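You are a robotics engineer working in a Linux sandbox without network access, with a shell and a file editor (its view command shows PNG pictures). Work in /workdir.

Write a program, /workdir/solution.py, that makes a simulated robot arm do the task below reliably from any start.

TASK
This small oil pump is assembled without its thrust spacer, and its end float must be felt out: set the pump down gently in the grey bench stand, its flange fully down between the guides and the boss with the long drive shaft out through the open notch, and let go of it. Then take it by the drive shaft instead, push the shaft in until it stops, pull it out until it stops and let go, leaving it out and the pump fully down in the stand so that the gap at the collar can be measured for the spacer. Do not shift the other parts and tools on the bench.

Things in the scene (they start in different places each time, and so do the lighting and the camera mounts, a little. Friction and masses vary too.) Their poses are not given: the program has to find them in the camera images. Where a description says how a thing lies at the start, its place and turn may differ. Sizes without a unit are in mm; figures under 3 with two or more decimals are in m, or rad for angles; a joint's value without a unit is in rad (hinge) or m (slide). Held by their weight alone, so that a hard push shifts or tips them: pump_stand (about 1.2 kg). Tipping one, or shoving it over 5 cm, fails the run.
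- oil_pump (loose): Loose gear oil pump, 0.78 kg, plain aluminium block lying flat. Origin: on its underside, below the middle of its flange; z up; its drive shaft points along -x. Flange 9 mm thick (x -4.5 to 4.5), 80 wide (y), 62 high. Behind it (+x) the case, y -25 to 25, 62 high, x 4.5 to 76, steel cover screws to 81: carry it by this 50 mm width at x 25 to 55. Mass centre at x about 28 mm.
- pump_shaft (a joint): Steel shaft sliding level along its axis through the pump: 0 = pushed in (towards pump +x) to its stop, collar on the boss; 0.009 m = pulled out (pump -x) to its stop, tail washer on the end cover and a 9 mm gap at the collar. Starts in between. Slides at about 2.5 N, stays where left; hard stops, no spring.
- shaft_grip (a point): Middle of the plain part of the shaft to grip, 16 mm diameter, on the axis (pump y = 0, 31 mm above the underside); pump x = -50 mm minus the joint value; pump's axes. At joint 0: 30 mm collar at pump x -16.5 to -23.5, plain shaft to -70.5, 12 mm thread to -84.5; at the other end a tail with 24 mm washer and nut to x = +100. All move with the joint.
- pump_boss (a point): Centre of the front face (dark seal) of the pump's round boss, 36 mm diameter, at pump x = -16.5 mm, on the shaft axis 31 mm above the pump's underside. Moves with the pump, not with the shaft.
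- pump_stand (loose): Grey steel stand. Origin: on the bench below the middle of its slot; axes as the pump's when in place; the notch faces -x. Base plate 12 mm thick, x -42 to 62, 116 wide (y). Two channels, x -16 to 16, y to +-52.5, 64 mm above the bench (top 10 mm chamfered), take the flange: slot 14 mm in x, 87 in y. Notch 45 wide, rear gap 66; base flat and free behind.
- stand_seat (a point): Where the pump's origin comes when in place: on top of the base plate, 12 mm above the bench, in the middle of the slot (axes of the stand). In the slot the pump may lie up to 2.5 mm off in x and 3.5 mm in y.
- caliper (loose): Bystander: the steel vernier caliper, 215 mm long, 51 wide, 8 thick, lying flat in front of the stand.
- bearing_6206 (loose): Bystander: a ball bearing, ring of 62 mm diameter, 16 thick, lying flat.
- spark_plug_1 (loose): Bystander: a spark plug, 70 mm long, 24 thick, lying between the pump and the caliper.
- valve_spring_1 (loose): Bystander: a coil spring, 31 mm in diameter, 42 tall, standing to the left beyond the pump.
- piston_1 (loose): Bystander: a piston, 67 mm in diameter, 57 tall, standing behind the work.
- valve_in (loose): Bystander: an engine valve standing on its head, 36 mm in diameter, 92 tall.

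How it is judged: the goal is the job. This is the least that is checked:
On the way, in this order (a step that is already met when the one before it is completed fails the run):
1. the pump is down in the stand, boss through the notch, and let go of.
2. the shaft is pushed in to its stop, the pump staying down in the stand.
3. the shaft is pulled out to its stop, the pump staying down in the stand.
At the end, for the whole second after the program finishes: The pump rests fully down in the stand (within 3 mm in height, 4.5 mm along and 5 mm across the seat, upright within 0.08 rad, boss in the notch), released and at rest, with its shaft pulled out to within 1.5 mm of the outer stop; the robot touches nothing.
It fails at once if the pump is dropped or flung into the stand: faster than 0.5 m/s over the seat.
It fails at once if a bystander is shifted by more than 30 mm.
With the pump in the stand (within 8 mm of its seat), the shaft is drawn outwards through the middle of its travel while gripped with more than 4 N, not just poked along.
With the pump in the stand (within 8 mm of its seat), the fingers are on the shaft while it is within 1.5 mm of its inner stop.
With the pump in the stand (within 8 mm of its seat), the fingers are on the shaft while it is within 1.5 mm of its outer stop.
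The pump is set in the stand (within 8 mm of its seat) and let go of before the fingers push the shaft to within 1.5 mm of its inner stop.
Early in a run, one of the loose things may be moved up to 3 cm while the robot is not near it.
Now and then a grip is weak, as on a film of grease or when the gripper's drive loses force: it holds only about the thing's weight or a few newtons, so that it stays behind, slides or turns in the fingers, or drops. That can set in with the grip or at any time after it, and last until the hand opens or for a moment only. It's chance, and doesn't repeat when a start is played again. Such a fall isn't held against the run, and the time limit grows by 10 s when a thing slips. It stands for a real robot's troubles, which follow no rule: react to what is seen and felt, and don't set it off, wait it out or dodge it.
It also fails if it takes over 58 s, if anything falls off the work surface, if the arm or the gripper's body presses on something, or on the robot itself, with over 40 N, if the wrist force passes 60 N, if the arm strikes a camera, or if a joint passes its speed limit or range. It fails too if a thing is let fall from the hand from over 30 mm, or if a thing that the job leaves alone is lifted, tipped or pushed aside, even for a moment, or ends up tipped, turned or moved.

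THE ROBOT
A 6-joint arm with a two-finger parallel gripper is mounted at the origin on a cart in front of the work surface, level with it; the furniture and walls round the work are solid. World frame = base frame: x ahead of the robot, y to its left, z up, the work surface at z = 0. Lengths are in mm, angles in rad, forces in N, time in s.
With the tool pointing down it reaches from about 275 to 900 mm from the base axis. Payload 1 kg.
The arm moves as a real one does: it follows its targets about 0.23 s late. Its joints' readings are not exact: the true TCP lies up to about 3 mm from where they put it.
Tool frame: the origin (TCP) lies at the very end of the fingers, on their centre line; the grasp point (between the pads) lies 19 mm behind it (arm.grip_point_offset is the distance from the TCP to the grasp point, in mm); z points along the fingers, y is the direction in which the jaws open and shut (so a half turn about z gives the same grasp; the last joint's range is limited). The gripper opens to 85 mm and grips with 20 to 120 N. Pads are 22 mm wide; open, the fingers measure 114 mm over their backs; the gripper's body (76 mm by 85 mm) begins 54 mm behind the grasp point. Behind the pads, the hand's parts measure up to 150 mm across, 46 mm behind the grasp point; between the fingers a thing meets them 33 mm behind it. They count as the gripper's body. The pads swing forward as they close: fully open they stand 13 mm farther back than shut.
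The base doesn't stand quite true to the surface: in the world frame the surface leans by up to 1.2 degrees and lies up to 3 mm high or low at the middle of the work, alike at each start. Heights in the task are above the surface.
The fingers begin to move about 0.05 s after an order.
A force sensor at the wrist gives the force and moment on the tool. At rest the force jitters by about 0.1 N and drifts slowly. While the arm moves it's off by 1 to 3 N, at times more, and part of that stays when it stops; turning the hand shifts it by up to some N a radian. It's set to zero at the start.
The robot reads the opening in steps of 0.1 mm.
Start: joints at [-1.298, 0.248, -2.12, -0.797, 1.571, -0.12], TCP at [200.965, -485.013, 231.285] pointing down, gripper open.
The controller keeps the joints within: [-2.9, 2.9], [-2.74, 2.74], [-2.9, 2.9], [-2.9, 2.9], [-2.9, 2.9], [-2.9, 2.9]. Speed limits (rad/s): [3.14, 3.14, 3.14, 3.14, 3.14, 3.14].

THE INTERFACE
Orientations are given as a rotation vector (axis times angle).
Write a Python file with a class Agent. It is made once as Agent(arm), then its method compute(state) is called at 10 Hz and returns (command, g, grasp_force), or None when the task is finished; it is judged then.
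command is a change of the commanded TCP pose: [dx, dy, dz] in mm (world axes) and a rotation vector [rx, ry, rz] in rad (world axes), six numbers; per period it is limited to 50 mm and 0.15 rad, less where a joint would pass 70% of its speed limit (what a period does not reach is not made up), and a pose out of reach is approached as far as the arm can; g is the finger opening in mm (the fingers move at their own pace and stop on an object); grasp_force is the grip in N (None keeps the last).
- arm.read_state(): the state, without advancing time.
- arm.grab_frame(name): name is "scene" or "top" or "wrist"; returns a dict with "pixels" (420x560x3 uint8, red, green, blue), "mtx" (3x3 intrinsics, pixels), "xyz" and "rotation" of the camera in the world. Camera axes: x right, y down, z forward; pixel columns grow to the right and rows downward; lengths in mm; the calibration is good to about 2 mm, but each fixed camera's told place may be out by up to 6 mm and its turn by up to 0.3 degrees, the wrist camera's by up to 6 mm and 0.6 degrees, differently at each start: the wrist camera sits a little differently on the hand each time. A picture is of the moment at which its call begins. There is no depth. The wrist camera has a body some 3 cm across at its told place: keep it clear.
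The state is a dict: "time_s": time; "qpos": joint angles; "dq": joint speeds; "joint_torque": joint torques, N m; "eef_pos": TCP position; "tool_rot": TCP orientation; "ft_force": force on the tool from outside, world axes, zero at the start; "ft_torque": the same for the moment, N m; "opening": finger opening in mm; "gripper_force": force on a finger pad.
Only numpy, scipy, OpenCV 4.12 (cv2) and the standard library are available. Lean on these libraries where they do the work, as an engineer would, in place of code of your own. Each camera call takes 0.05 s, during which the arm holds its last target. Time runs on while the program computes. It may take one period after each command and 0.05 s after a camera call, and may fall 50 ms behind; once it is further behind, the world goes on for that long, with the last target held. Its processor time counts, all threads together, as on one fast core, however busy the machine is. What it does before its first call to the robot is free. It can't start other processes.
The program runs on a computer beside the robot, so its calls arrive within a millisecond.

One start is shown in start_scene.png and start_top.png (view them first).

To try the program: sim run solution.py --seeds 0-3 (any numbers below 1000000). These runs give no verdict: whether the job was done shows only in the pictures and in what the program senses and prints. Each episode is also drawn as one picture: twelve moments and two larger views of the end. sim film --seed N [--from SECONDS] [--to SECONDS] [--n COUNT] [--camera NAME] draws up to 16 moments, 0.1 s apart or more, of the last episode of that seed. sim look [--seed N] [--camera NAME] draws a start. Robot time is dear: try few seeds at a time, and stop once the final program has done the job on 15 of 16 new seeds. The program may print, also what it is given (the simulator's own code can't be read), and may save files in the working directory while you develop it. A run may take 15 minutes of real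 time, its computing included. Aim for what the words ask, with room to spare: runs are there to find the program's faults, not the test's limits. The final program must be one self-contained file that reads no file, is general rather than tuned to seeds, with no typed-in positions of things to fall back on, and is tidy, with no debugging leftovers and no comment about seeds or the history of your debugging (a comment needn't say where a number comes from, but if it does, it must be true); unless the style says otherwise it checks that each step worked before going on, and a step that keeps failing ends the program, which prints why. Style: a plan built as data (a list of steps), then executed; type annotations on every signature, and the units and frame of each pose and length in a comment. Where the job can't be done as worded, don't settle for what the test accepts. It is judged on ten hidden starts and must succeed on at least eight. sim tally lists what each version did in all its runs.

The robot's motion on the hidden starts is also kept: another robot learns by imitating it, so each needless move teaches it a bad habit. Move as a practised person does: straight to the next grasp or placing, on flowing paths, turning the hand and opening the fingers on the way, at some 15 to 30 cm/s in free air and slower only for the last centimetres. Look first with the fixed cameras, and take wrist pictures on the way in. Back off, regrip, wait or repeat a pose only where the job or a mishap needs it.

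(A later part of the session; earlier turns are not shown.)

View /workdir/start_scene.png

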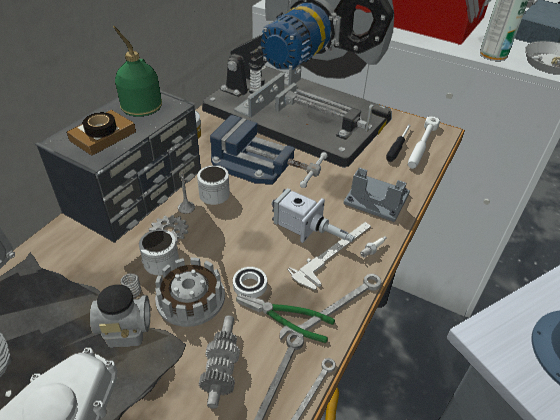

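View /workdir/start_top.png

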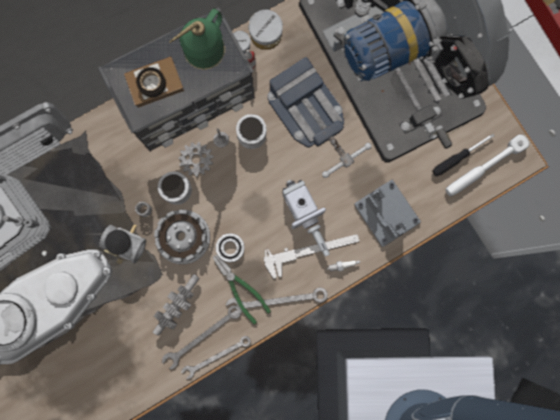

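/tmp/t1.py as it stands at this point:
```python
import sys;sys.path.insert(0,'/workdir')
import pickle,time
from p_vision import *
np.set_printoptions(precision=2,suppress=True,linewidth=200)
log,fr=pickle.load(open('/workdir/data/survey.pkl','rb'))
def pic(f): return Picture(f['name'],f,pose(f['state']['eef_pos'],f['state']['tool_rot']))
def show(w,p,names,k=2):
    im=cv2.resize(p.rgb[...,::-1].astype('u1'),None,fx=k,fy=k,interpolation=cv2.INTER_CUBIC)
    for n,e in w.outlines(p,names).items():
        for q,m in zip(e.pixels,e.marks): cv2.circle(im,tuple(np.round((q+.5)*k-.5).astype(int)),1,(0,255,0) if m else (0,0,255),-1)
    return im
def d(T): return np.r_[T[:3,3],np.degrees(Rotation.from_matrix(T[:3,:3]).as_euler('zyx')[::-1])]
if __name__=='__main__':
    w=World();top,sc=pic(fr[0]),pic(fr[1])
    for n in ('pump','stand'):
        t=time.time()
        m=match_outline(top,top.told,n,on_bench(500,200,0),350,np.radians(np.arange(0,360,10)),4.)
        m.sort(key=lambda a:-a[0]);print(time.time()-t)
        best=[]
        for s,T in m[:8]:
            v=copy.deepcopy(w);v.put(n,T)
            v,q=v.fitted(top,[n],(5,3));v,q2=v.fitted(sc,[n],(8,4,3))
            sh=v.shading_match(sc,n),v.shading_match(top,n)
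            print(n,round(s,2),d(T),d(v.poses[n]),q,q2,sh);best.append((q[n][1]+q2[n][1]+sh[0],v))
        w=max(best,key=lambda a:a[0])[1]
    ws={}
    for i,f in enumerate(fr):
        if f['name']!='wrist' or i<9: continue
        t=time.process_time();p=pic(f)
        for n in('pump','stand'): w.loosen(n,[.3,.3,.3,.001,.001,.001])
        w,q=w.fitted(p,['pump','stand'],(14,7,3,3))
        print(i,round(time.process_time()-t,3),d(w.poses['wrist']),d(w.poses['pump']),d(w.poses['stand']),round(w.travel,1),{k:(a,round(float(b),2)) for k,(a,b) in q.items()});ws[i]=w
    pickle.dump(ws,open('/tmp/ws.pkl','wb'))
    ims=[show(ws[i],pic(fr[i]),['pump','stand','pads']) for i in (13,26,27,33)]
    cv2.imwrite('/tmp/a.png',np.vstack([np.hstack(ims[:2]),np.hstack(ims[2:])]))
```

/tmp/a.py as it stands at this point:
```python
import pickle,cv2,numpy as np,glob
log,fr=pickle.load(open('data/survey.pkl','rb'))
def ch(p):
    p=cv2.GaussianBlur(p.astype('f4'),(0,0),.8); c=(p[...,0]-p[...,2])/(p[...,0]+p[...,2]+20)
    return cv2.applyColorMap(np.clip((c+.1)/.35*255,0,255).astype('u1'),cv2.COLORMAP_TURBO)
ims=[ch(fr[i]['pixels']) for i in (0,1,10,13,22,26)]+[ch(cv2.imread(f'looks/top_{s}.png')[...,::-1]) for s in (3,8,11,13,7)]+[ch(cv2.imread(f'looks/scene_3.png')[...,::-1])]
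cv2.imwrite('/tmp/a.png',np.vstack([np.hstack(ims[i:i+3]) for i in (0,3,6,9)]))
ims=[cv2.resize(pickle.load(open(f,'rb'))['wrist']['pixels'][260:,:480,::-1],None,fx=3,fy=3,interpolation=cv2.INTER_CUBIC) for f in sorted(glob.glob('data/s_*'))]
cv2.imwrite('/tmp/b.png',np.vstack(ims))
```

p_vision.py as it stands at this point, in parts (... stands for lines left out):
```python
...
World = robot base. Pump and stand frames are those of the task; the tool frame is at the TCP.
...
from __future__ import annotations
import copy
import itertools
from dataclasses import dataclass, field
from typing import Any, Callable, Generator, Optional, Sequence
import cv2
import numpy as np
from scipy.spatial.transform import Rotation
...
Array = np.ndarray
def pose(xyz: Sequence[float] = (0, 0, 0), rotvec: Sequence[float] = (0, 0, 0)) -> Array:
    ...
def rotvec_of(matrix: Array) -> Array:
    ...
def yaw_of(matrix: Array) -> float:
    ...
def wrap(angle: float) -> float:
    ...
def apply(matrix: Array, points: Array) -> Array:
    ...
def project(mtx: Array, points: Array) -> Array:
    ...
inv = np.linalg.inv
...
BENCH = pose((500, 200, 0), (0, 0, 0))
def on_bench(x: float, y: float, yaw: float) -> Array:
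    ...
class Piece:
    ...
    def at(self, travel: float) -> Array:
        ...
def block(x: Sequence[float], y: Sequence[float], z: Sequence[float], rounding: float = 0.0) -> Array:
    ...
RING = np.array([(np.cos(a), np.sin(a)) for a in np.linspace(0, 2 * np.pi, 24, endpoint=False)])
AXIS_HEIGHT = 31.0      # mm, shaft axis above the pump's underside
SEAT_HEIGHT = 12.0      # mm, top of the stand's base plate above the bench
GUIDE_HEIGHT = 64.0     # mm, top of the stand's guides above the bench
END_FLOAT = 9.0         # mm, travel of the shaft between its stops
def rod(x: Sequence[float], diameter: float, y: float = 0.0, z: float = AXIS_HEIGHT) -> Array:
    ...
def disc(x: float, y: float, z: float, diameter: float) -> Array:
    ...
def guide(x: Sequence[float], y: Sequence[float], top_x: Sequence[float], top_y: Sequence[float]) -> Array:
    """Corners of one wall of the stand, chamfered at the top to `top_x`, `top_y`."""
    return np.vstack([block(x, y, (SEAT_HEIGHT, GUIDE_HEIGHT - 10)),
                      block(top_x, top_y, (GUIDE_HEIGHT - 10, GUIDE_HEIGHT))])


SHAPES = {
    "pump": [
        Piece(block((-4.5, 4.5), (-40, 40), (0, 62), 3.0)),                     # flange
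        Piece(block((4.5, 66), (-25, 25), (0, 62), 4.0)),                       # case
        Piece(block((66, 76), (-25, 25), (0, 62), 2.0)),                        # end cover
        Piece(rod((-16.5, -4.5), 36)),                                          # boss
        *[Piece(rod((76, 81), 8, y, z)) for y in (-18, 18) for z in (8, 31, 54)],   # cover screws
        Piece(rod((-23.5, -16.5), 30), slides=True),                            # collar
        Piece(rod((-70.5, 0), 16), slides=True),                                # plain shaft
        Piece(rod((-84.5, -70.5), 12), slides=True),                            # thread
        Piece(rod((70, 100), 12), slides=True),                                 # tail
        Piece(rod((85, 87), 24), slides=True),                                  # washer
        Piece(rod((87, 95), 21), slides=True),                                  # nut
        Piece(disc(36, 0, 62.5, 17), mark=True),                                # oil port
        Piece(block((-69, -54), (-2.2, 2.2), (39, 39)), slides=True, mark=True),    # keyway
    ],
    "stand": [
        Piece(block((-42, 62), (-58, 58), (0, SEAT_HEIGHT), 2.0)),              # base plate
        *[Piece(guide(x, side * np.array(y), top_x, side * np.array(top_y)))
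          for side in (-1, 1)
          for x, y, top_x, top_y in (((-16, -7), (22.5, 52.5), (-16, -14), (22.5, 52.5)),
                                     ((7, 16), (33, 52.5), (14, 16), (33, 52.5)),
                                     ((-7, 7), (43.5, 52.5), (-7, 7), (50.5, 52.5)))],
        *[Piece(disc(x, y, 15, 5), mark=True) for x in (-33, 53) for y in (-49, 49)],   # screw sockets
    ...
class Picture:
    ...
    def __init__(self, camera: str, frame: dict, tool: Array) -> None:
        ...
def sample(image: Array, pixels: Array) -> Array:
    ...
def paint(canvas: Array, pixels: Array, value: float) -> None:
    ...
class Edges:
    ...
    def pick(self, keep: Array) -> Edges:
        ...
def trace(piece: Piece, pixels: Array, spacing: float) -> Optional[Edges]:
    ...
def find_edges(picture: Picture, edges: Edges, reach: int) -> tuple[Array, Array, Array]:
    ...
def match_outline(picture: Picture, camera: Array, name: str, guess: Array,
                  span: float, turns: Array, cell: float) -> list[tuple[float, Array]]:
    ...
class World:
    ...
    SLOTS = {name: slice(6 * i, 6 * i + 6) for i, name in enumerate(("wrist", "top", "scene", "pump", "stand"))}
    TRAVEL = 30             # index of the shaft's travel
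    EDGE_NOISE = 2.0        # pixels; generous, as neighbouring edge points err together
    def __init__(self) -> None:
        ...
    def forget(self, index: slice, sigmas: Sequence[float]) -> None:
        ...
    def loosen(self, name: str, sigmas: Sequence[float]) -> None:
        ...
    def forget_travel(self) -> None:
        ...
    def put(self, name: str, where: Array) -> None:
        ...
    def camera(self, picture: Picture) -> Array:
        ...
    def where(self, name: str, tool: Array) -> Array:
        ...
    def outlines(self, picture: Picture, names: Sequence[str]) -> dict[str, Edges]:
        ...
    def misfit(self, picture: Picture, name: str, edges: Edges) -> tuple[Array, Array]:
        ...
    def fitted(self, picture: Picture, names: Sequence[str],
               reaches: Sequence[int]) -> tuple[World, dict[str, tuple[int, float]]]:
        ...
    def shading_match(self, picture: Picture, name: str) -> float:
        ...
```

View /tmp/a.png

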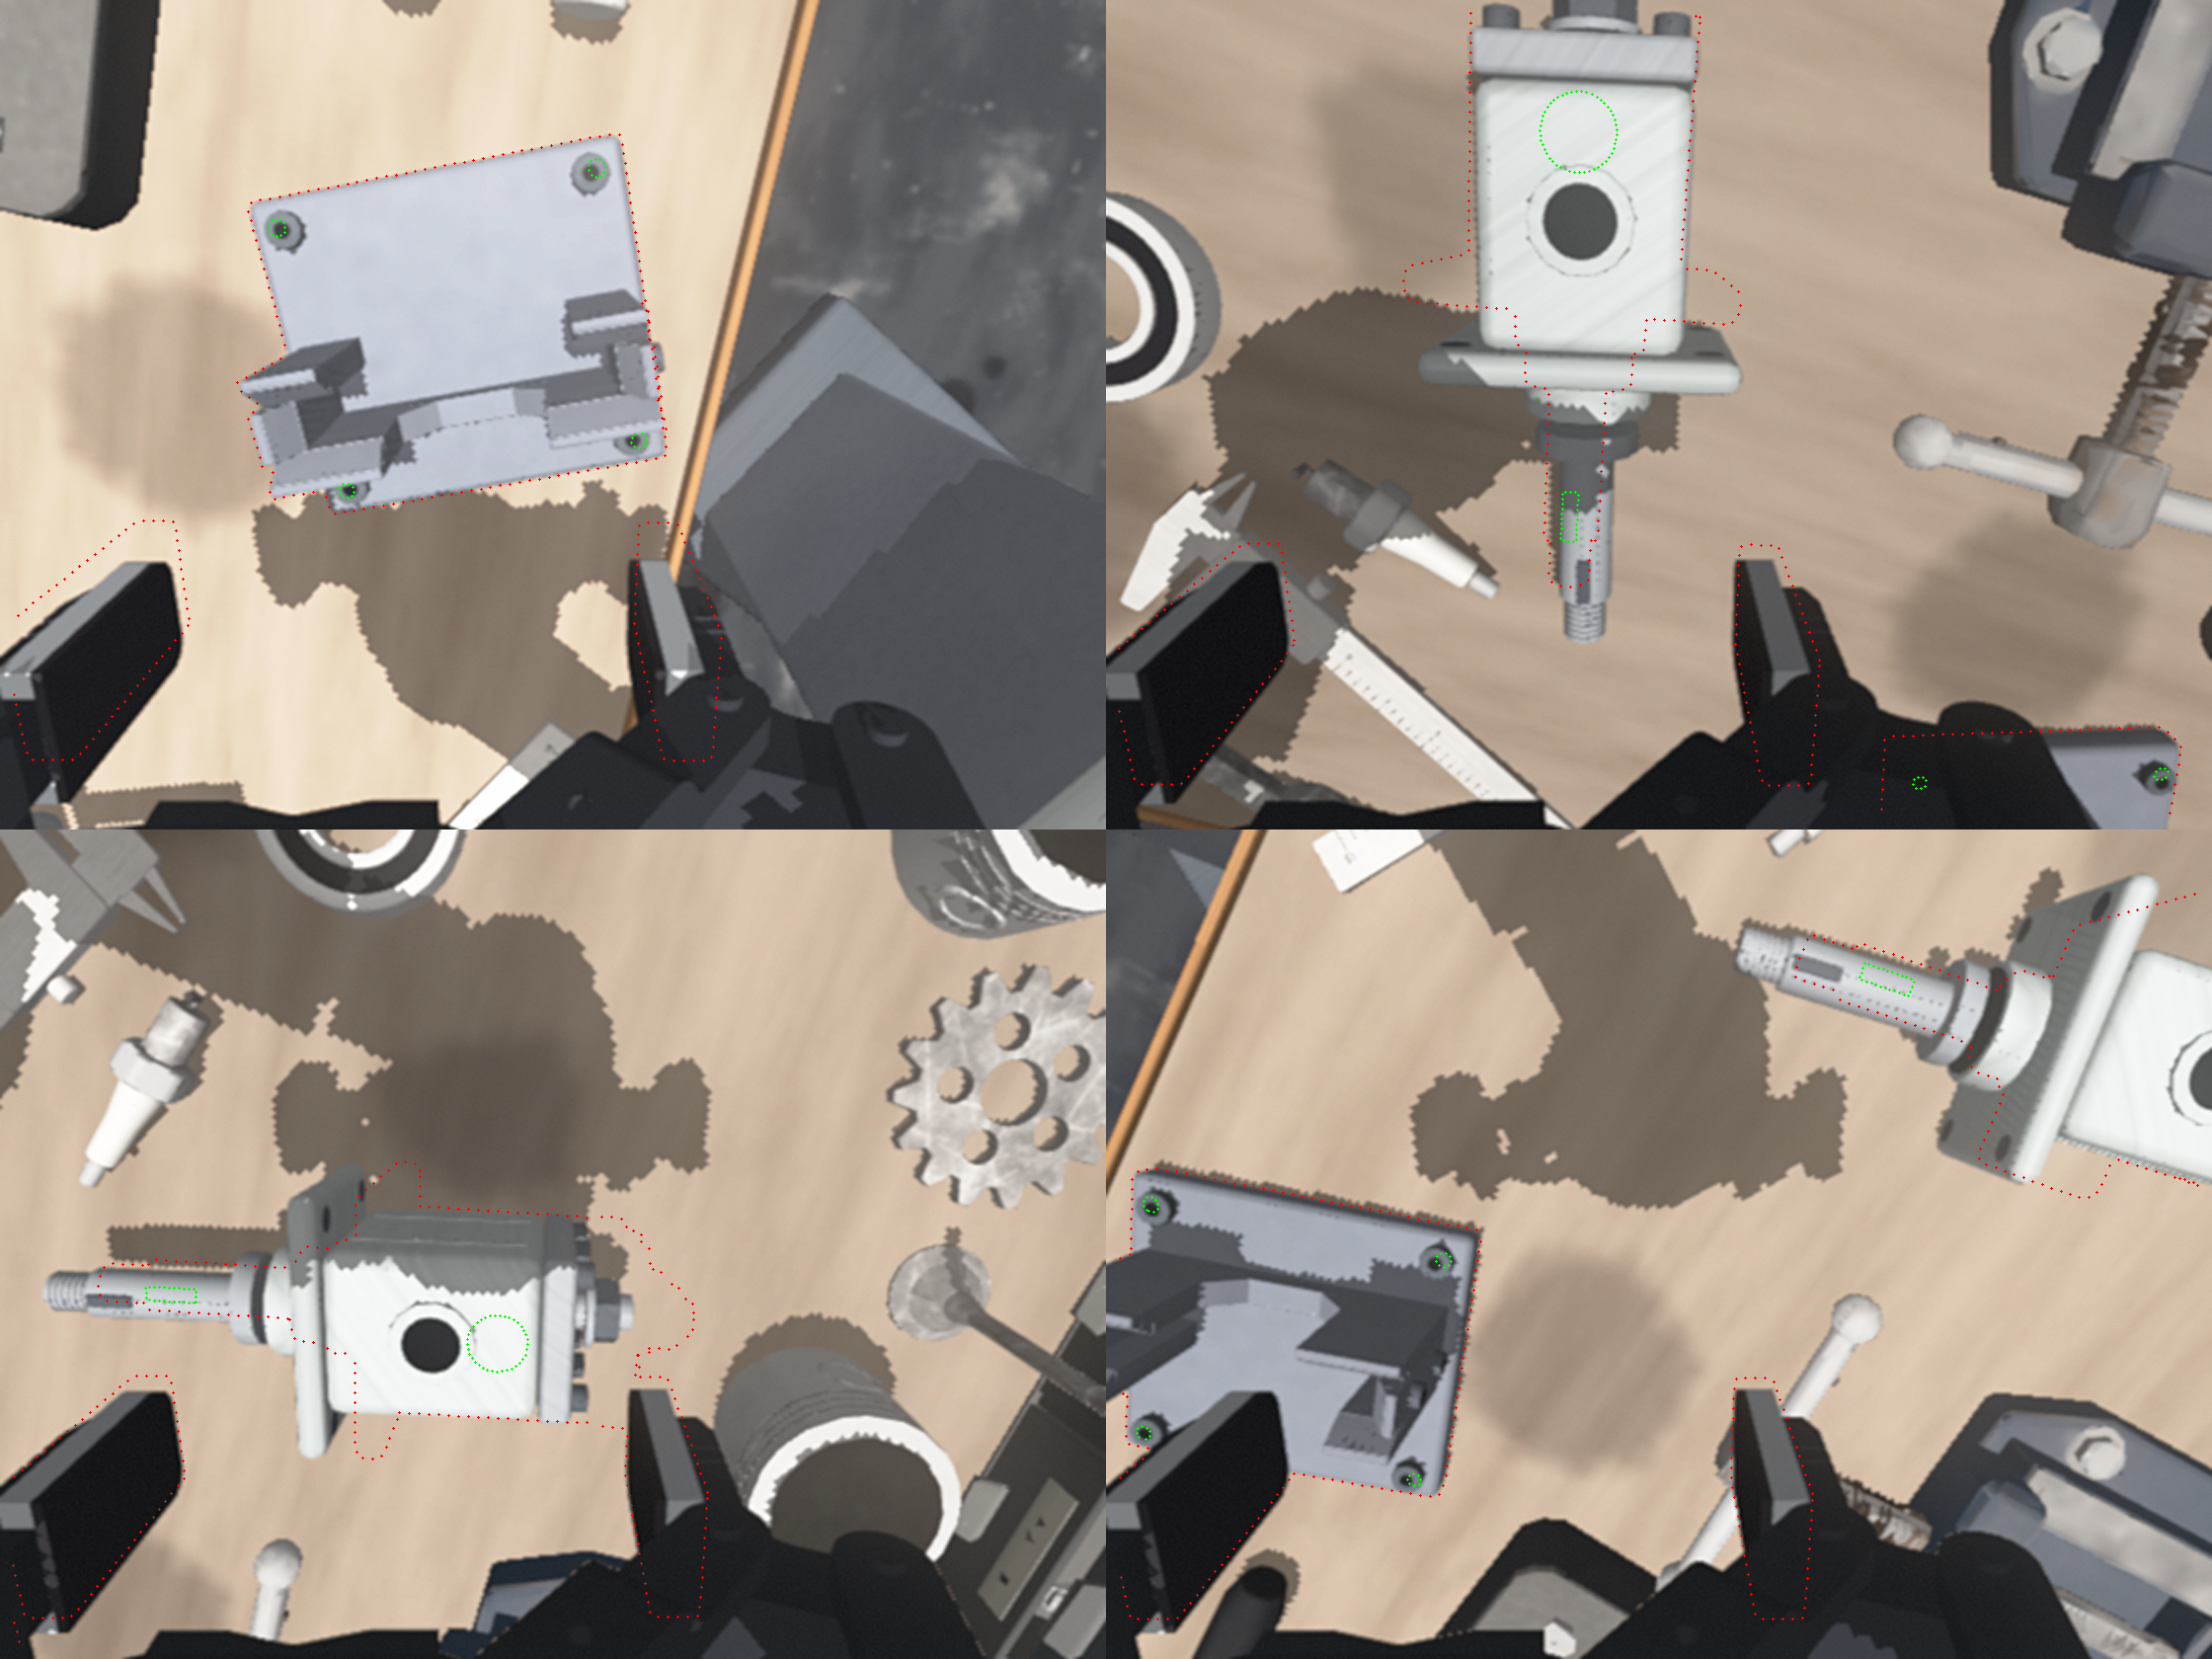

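```bash
cd /workdir; cat > /tmp/t2.py <<'E'
import sys;sys.path.insert(0,'/tmp')
from t1 import *
import p_vision as V
ws=pickle.load(open('/tmp/ws.pkl','rb'));w=ws[35]
idx=[i for i,f in enumerate(fr) if f['name']=='wrist' and i>=12];P={i:pic(fr[i]) for i in idx}
p=P[22];t=time.time()
s,T=max(match_outline(p,w.camera(p),'pump',w.poses['pump'],45,np.radians(np.arange(-20,21,5)),2.5),key=lambda a:a[0]);print(s,d(T),time.time()-t)
w.put('pump',T);w.forget_travel();w.loosen('wrist',[2,2,2,.003,.003,.003])
marks={n:[x for x in SHAPES[n] if x.mark] for n in('pump','stand')}
for n in marks: SHAPES[n]=[x for x in SHAPES[n] if not x.mark]
W={}
for rep in range(2):
  for i in [22]+idx[1:]:
    for n in('pump','stand'): w.loosen(n,[.2,.2,.2,.001,.001,.001])
    w,q=w.fitted(P[i],['pump','stand'],(10,5,3,3));W[i]=w
    if rep:print(i,d(w.poses['wrist']),d(w.poses['pump']),d(w.poses['stand']),round(w.travel,1),{k:(a,round(float(b),2)) for k,(a,b) in q.items()})
pickle.dump(W,open('/tmp/W.pkl','wb'))
# orthographic views on given planes
def ortho(i,name,z,x,y,k=6):
    p=P[i];T=inv(W[i].camera(p))@W[i].where(name,p.tool)
    X,Y=np.meshgrid(np.arange(x[0],x[1],1/k),np.arange(y[0],y[1],1/k))
    im=sample(p.rgb,project(p.mtx,apply(T,np.stack([X,Y,X*0+z],-1))))[...,::-1].astype('u1').copy()
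    for a in range(x[0],x[1],10): cv2.line(im,((a-x[0])*k,0),((a-x[0])*k,2000),(0,0,255),1);cv2.putText(im,str(a),((a-x[0])*k,12),0,.4,(255,0,0))
    for a in range(y[0],y[1],10): cv2.line(im,(0,(a-y[0])*k),(2000,(a-y[0])*k),(0,0,255),1)
    return im
cv2.imwrite('/tmp/a.png',np.vstack([ortho(i,'pump',z,(-100,110),(-30,30),8) for i,z in((27,31),(23,31),(28,31),(27,62))]))
from scipy.optimize import least_squares
def tri(name,mk,p0,frames):
    p=np.array(p0,float)
    for reach in(10,6,3,3):
        obs=[]
        for i in frames:
            for j,pc in enumerate(mk(p)):
                T=inv(w.camera(P[i]))@P[i].tool if name=='pads' else inv(W[i].camera(P[i]))@W[i].poses[name]
                e=trace(pc,project(P[i].mtx,apply(T,pc.at(W[i].travel))),2.)
                if e is None: continue
                e=e.pick(((e.pixels>8)&(e.pixels<(552,412))).all(1))
                if len(e.points)==0: continue
                o,f,_=find_edges(P[i],e,reach);e.pixels=e.pixels+e.normals*o[:,None];e=e.pick(f)
                if len(e.points): obs.append((i,j,T,e))
        def res(p):
            m=mk(p);r=[]
            for i,j,T,e in obs:
                px=project(P[i].mtx,apply(T,m[j].at(W[i].travel)))
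                r.append((px@e.normals.T).max(0)-(e.pixels*e.normals).sum(1))
            return np.r_[np.concatenate(r),(p-p0)*.3]
        s=least_squares(res,p,loss='cauchy',f_scale=reach/5);p=s.x
    print(name,p,len(s.fun),np.median(abs(s.fun)))
pf=[20,21,22,23,26,27,28,30,31,32]
tri('pump',lambda p:[Piece(disc(*p),mark=True)],[35,0,62.5,16],pf)
tri('pump',lambda p:[Piece(block(p[:2],(-p[2],p[2]),(p[3],p[3])),True,True)],[-69,-55,2.2,39],pf+[33])
tri('stand',lambda p:[Piece(disc(x,y,p[3],p[4]),mark=True) for x in p[:2] for y in(-p[2],p[2])],[-33,53,48,15,5],[13,17,18,19,20,33,34,35])
tri('stand',lambda p:[Piece(block(p[:2],p[2:4],(0,12),p[4]))],[-42,62,-58,58,2],[13,17,18,19,20,33,34,35])
tri('pads',lambda p:[Piece(block((-p[0],p[0]),(s*p[1]+p[5],s*p[2]+p[5]),(-50,p[3]),p[4]))for s in(-1,1)],[11,42.7,50,-16,1,0],[19,20,21,22,26,27,32,33,34])
E
python /tmp/t2.py
```

View /tmp/a.png

```text
0.8421817421913147 [502.12 278.3   -0.04  -0.31   0.16  44.63] 0.030352115631103516
22 [ 2.47 -3.38  1.04  0.25  0.39 -0.18] [501.09 279.    -1.31  -0.08  -0.07  46.12] [474.21  25.68  -1.5    0.33  -0.16 -39.56] 4.7 {'pump': (113, 0.94), 'stand': (0, 0.0)}
13 [ 2.42 -3.37  1.07  0.25  0.39 -0.19] [501.06 278.98  -1.29  -0.09  -0.08  46.13] [474.2   25.37  -1.54   0.3   -0.18 -39.56] 4.7 {'pump': (1, 0.25), 'stand': (156, 0.97)}
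16 [ 2.42 -3.39  1.07  0.24  0.39 -0.19] [501.05 278.98  -1.28  -0.09  -0.08  46.13] [474.2   25.33  -1.51   0.27  -0.18 -39.57] 4.7 {'pump': (1, 0.33), 'stand': (155, 0.96)}
17 [ 2.4  -3.36  1.07  0.25  0.4  -0.18] [501.03 279.11  -1.01  -0.12  -0.05  46.11] [474.2   25.37  -1.39   0.25  -0.2  -39.57] 4.7 {'pump': (27, 1.0), 'stand': (147, 0.97)}
18 [ 2.38 -3.36  1.08  0.25  0.4  -0.18] [501.07 279.24  -0.86  -0.11  -0.07  46.11] [474.27  25.52  -1.3    0.25  -0.2  -39.58] 4.7 {'pump': (34, 0.92), 'stand': (141, 1.0)}
19 [ 2.38 -3.36  1.09  0.25  0.41 -0.18] [500.99 279.44  -0.81  -0.06  -0.09  46.14] [474.25  25.63  -1.26   0.24  -0.21 -39.58] 4.7 {'pump': (94, 0.99), 'stand': (120, 0.99)}
20 [ 2.36 -3.32  1.08  0.26  0.41 -0.18] [500.94 279.25  -0.93  -0.02  -0.02  46.13] [474.2   25.63  -1.24   0.24  -0.23 -39.58] 4.7 {'pump': (158, 0.92), 'stand': (97, 0.97)}
21 [ 2.34 -3.34  1.07  0.26  0.42 -0.18] [500.94 279.16  -0.94  -0.    -0.01  46.12] [474.14  25.65  -1.28   0.25  -0.22 -39.57] 4.7 {'pump': (133, 0.96), 'stand': (60, 0.98)}
22 [ 2.34 -3.34  1.08  0.26  0.42 -0.18] [500.98 279.12  -0.98  -0.01   0.01  46.13] [474.14  25.65  -1.29   0.25  -0.22 -39.57] 4.7 {'pump': (116, 0.96), 'stand': (0, 0.0)}
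23 [ 2.33 -3.37  1.08  0.25  0.42 -0.18] [500.94 279.03  -0.99  -0.    -0.    46.12] [474.14  25.64  -1.28   0.25  -0.22 -39.57] 4.7 {'pump': (142, 0.93), 'stand': (0, 0.0)}
26 [ 2.33 -3.37  1.08  0.25  0.42 -0.18] [500.9  278.99  -1.21  -0.01   0.    46.11] [474.02  25.65  -1.36   0.24  -0.21 -39.57] 4.7 {'pump': (163, 0.9), 'stand': (23, 0.96)}
27 [ 2.37 -3.37  1.07  0.25  0.42 -0.18] [500.98 278.92  -1.29  -0.    -0.07  46.06] [474.02  25.65  -1.37   0.24  -0.21 -39.57] 4.7 {'pump': (153, 0.93), 'stand': (0, 0.0)}
28 [ 2.38 -3.36  1.07  0.26  0.42 -0.18] [501.03 278.89  -1.34  -0.01  -0.1   46.06] [474.02  25.64  -1.38   0.24  -0.21 -39.57] 4.7 {'pump': (178, 0.92), 'stand': (0, 0.0)}
29 [ 2.37 -3.36  1.07  0.26  0.42 -0.18] [501.06 278.88  -1.38  -0.01  -0.12  46.05] [474.02  25.64  -1.38   0.24  -0.21 -39.57] 4.7 {'pump': (178, 0.93), 'stand': (0, 0.0)}
30 [ 2.37 -3.35  1.07  0.26  0.42 -0.18] [501.09 278.83  -1.38  -0.02  -0.15  46.05] [474.02  25.64  -1.38   0.24  -0.21 -39.57] 4.7 {'pump': (168, 0.9), 'stand': (0, 0.0)}
31 [ 2.37 -3.34  1.07  0.26  0.42 -0.17] [501.05 278.9   -1.37   0.    -0.16  46.09] [474.03  25.67  -1.4    0.24  -0.21 -39.58] 4.7 {'pump': (154, 0.93), 'stand': (1, 1.0)}
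32 [ 2.37 -3.33  1.07  0.26  0.42 -0.18] [501.17 278.98  -1.34   0.02  -0.18  46.12] [474.13  25.65  -1.4    0.25  -0.21 -39.57] 4.8 {'pump': (161, 0.93), 'stand': (39, 1.0)}
33 [ 2.42 -3.36  1.08  0.26  0.41 -0.19] [501.23 279.07  -1.37   0.01  -0.16  46.1 ] [474.22  25.74  -1.74   0.32  -0.2  -39.55] 4.7 {'pump': (126, 0.91), 'stand': (97, 1.0)}
34 [ 2.43 -3.38  1.08  0.25  0.4  -0.19] [501.18 279.13  -1.36   0.01  -0.17  46.1 ] [474.27  25.73  -1.63   0.37  -0.16 -39.56] 4.7 {'pump': (15, 0.54), 'stand': (132, 0.99)}
35 [ 2.45 -3.4   1.08  0.25  0.4  -0.19] [501.18 279.13  -1.36   0.01  -0.17  46.1 ] [474.22  25.68  -1.49   0.39  -0.17 -39.56] 4.7 {'pump': (0, 0.0), 'stand': (137, 1.0)}
pump [35.64  0.01 65.77 16.67] 466 0.15069733235323213
pump [-69.87 -55.76   2.1   39.  ] 316 0.2552198366364138
stand [-32.03  51.91  46.96  17.75   4.74] 355 0.11834353850440493
stand [-42.23  62.15 -58.24  58.24   2.6 ] 2180 0.1924204082746428
pads [  7.5   45.76  45.76 -19.08  -3.3    0.02] 1162 0.2433050571832922
```

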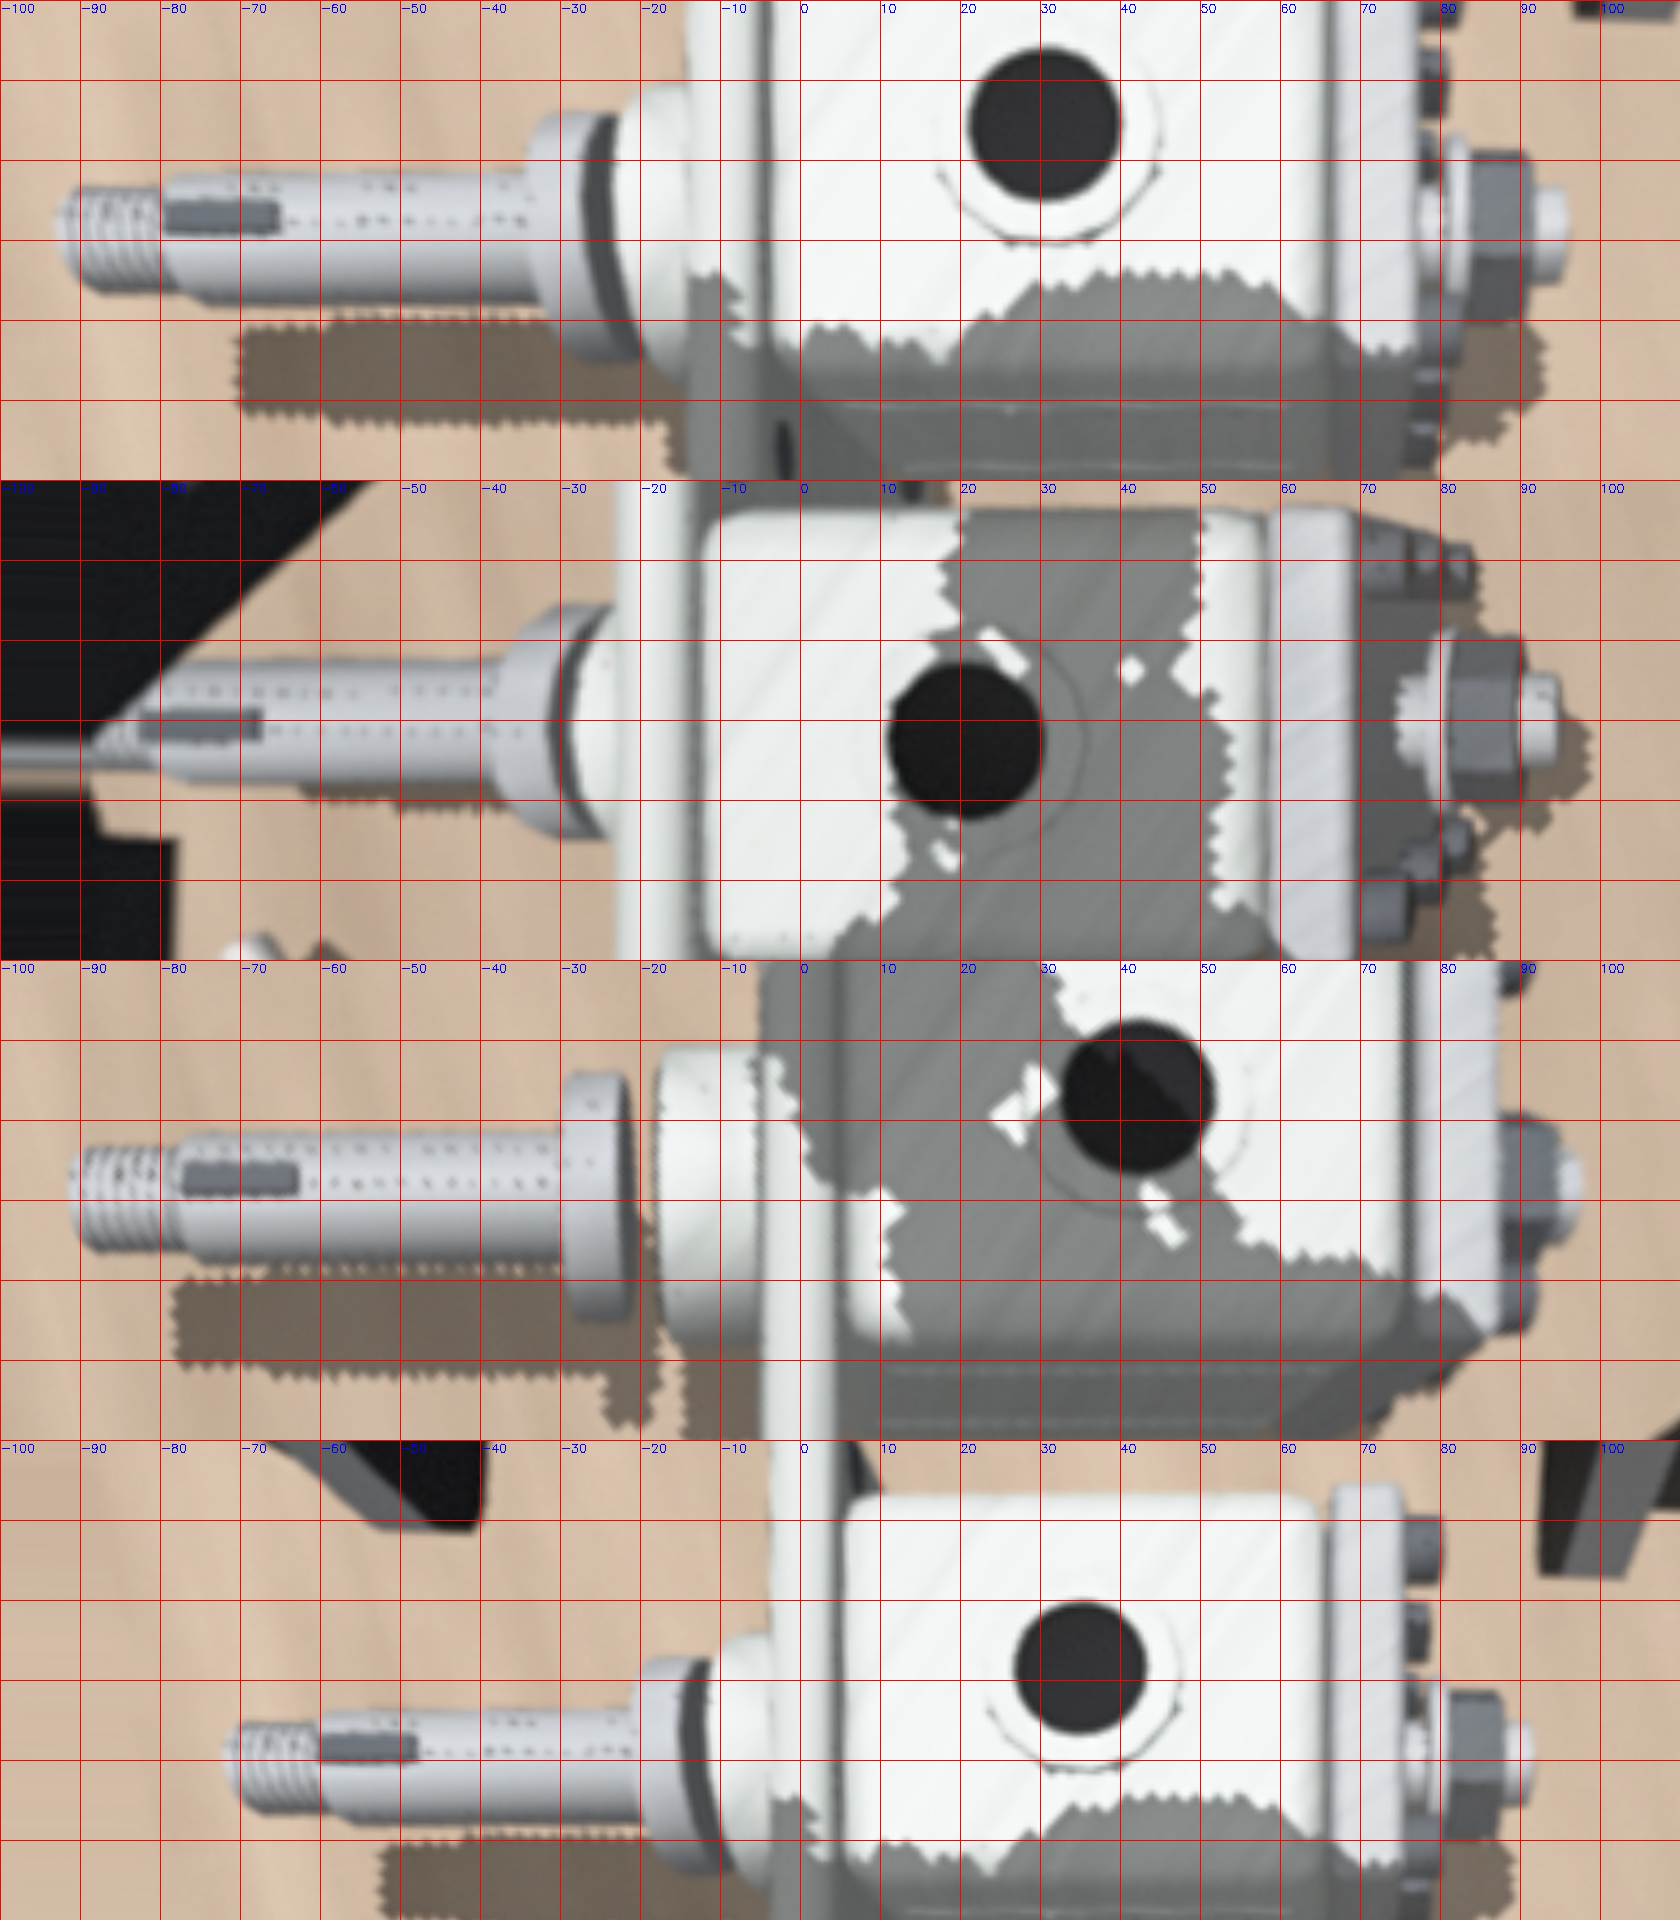

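```bash
cd /workdir; python - <<'E'
s=open('p_vision.py').read()
s=s.replace("disc(36, 0, 62.5, 17)","disc(35.6, 0, 65.8, 16.7)").replace("block((-69, -54), (-2.2, 2.2), (39, 39))","block((-69.9, -55.8), (-2.1, 2.1), (39, 39))")
s=s.replace("disc(x, y, 15, 5), mark=True) for x in (-33, 53) for y in (-49, 49)","disc(x, y, 17.7, 4.7), mark=True) for x in (-32, 52) for y in (-47, 47)")
open('p_vision.py','w').write(s)
s=open('/tmp/t2.py').read()
s=s.replace("for n in marks: SHAPES[n]=[x for x in SHAPES[n] if not x.mark]","w.loosen('stand',[0,0,3,.02,.02,0]);w.loosen('pump',[0,0,3,.02,.02,0])")
s=s[:s.index("tri('pump'")]+'''
F=[19,20,21,22,26,27,32,33,34]
tri('pads',lambda p:[Piece(block((-p[0],p[0]),(s*p[1]+p[4],s*p[2]+p[4]),(-52,p[3]),0))for s in(-1,1)],[11,42.7,50,-16,0],F)
tri('pump',lambda p:[Piece(block((-p[0],p[0]),(-p[1],p[1]),(0,p[2]),p[3]))],[4.5,40,62,3],pf)
tri('pump',lambda p:[Piece(block((4.5,66),(-p[0],p[0]),(0,62),p[1]))],[25,4],pf)
for n in('pump','stand'):print(n,w.poses[n][:3,2]*57.3,np.sqrt(np.diag(w.cov))[w.SLOTS[n]]*[1,1,1,57,57,57])
print(np.sqrt(np.diag(w.cov))[:6]*[1,1,1,57,57,57])
cv2.imwrite('/tmp/a.png',np.vstack([show(w,P[i],['pads'],4)[1000:,:1800] for i in(27,21)]))
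'''
open('/tmp/t3.py','w').write(s)
E
python /tmp/t3.py
```

View /tmp/a.png

```text
0.8421817421913147 [502.12 278.3   -0.04  -0.31   0.16  44.63] 0.014461517333984375
22 [ 2.55 -3.29  1.08  0.28  0.38 -0.19] [501.16 279.19  -1.23  -0.01  -0.1   46.05] [474.2   25.6   -1.63   0.32  -0.22 -39.55] 4.8 {'pump': (116, 0.94), 'stand': (0, 0.0)}
13 [ 2.52 -3.29  1.12  0.27  0.38 -0.19] [501.13 279.18  -1.23  -0.01  -0.1   46.05] [474.18  25.36  -1.63   0.29  -0.23 -39.55] 4.8 {'pump': (2, 0.5), 'stand': (155, 0.97)}
16 [ 2.52 -3.31  1.12  0.27  0.38 -0.19] [501.11 279.17  -1.24  -0.02  -0.1   46.05] [474.18  25.32  -1.58   0.26  -0.23 -39.56] 4.8 {'pump': (2, 0.5), 'stand': (156, 0.96)}
17 [ 2.52 -3.3   1.12  0.27  0.38 -0.19] [501.15 279.29  -1.01  -0.05  -0.07  46.03] [474.19  25.36  -1.48   0.25  -0.25 -39.56] 4.7 {'pump': (26, 1.0), 'stand': (147, 0.97)}
18 [ 2.51 -3.3   1.14  0.27  0.39 -0.19] [501.17 279.4   -0.91  -0.03  -0.1   46.03] [474.25  25.5   -1.41   0.25  -0.24 -39.57] 4.8 {'pump': (35, 0.95), 'stand': (141, 1.0)}
19 [ 2.5  -3.3   1.15  0.27  0.39 -0.18] [501.05 279.53  -0.87   0.01  -0.11  46.08] [474.25  25.61  -1.38   0.23  -0.25 -39.57] 4.8 {'pump': (94, 0.99), 'stand': (120, 0.99)}
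20 [ 2.47 -3.25  1.13  0.28  0.4  -0.18] [500.97 279.28  -1.01   0.06  -0.03  46.06] [474.22  25.63  -1.38   0.22  -0.26 -39.57] 4.8 {'pump': (158, 0.93), 'stand': (97, 0.97)}
21 [ 2.45 -3.28  1.13  0.27  0.4  -0.19] [500.96 279.23  -1.03   0.06  -0.03  46.06] [474.17  25.66  -1.44   0.23  -0.25 -39.56] 4.8 {'pump': (132, 0.95), 'stand': (60, 0.98)}
22 [ 2.45 -3.28  1.14  0.28  0.4  -0.18] [501.   279.21  -1.1    0.04  -0.01  46.06] [474.17  25.66  -1.45   0.23  -0.25 -39.57] 4.8 {'pump': (116, 0.95), 'stand': (0, 0.0)}
23 [ 2.44 -3.31  1.14  0.27  0.4  -0.18] [500.97 279.09  -1.09   0.03   0.    46.06] [474.17  25.65  -1.45   0.23  -0.25 -39.56] 4.8 {'pump': (141, 0.91), 'stand': (0, 0.0)}
26 [ 2.45 -3.31  1.14  0.27  0.4  -0.18] [500.88 279.09  -1.25   0.01  -0.01  46.06] [474.04  25.69  -1.56   0.22  -0.23 -39.56] 4.7 {'pump': (164, 0.91), 'stand': (23, 0.96)}
27 [ 2.49 -3.31  1.14  0.27  0.4  -0.18] [500.97 279.    -1.31   0.01  -0.07  46.02] [474.04  25.68  -1.58   0.23  -0.23 -39.56] 4.8 {'pump': (155, 0.94), 'stand': (0, 0.0)}
28 [ 2.49 -3.29  1.14  0.28  0.4  -0.18] [501.   278.95  -1.39  -0.01  -0.1   46.02] [474.03  25.68  -1.58   0.22  -0.23 -39.56] 4.8 {'pump': (179, 0.93), 'stand': (0, 0.0)}
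29 [ 2.49 -3.28  1.14  0.28  0.4  -0.17] [501.04 278.93  -1.45  -0.01  -0.12  46.02] [474.03  25.68  -1.58   0.22  -0.23 -39.56] 4.8 {'pump': (180, 0.93), 'stand': (0, 0.0)}
30 [ 2.48 -3.28  1.14  0.28  0.4  -0.17] [501.07 278.9   -1.46  -0.03  -0.15  46.02] [474.03  25.67  -1.58   0.22  -0.23 -39.57] 4.8 {'pump': (169, 0.91), 'stand': (0, 0.0)}
31 [ 2.49 -3.27  1.14  0.28  0.4  -0.17] [501.07 278.96  -1.43   0.    -0.13  46.05] [474.01  25.65  -1.57   0.22  -0.23 -39.56] 4.8 {'pump': (156, 0.94), 'stand': (1, 1.0)}
32 [ 2.5  -3.27  1.14  0.28  0.39 -0.18] [501.23 279.07  -1.32   0.02  -0.15  46.06] [474.09  25.7   -1.64   0.22  -0.23 -39.55] 4.8 {'pump': (164, 0.93), 'stand': (39, 1.0)}
33 [ 2.54 -3.3   1.15  0.27  0.38 -0.19] [501.29 279.2   -1.29  -0.01  -0.14  46.04] [474.21  25.71  -1.95   0.31  -0.22 -39.55] 4.8 {'pump': (131, 0.95), 'stand': (97, 1.0)}
34 [ 2.56 -3.31  1.14  0.27  0.38 -0.19] [501.23 279.26  -1.27  -0.01  -0.15  46.04] [474.26  25.64  -1.85   0.34  -0.2  -39.56] 4.8 {'pump': (14, 0.48), 'stand': (133, 1.0)}
35 [ 2.57 -3.33  1.14  0.27  0.38 -0.19] [501.23 279.26  -1.27  -0.01  -0.15  46.04] [474.21  25.59  -1.67   0.38  -0.2  -39.56] 4.8 {'pump': (0, 0.0), 'stand': (136, 0.99)}
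pads [ 11.27  42.72  48.68 -15.11   0.01] 1132 0.2391474403381153
pump [ 4.52 39.98 63.13  4.49] 878 0.35590486188102943
pump [24.6   3.66] 927 0.3506131615585204
pump [-0.15  0.01 57.3 ] [0.37 0.32 1.89 0.18 0.17 0.12]
stand [-0.2  -0.38 57.3 ] [0.17 0.18 1.87 0.2  0.18 0.12]
[0.21 0.53 1.77 0.05 0.04 0.04]
```

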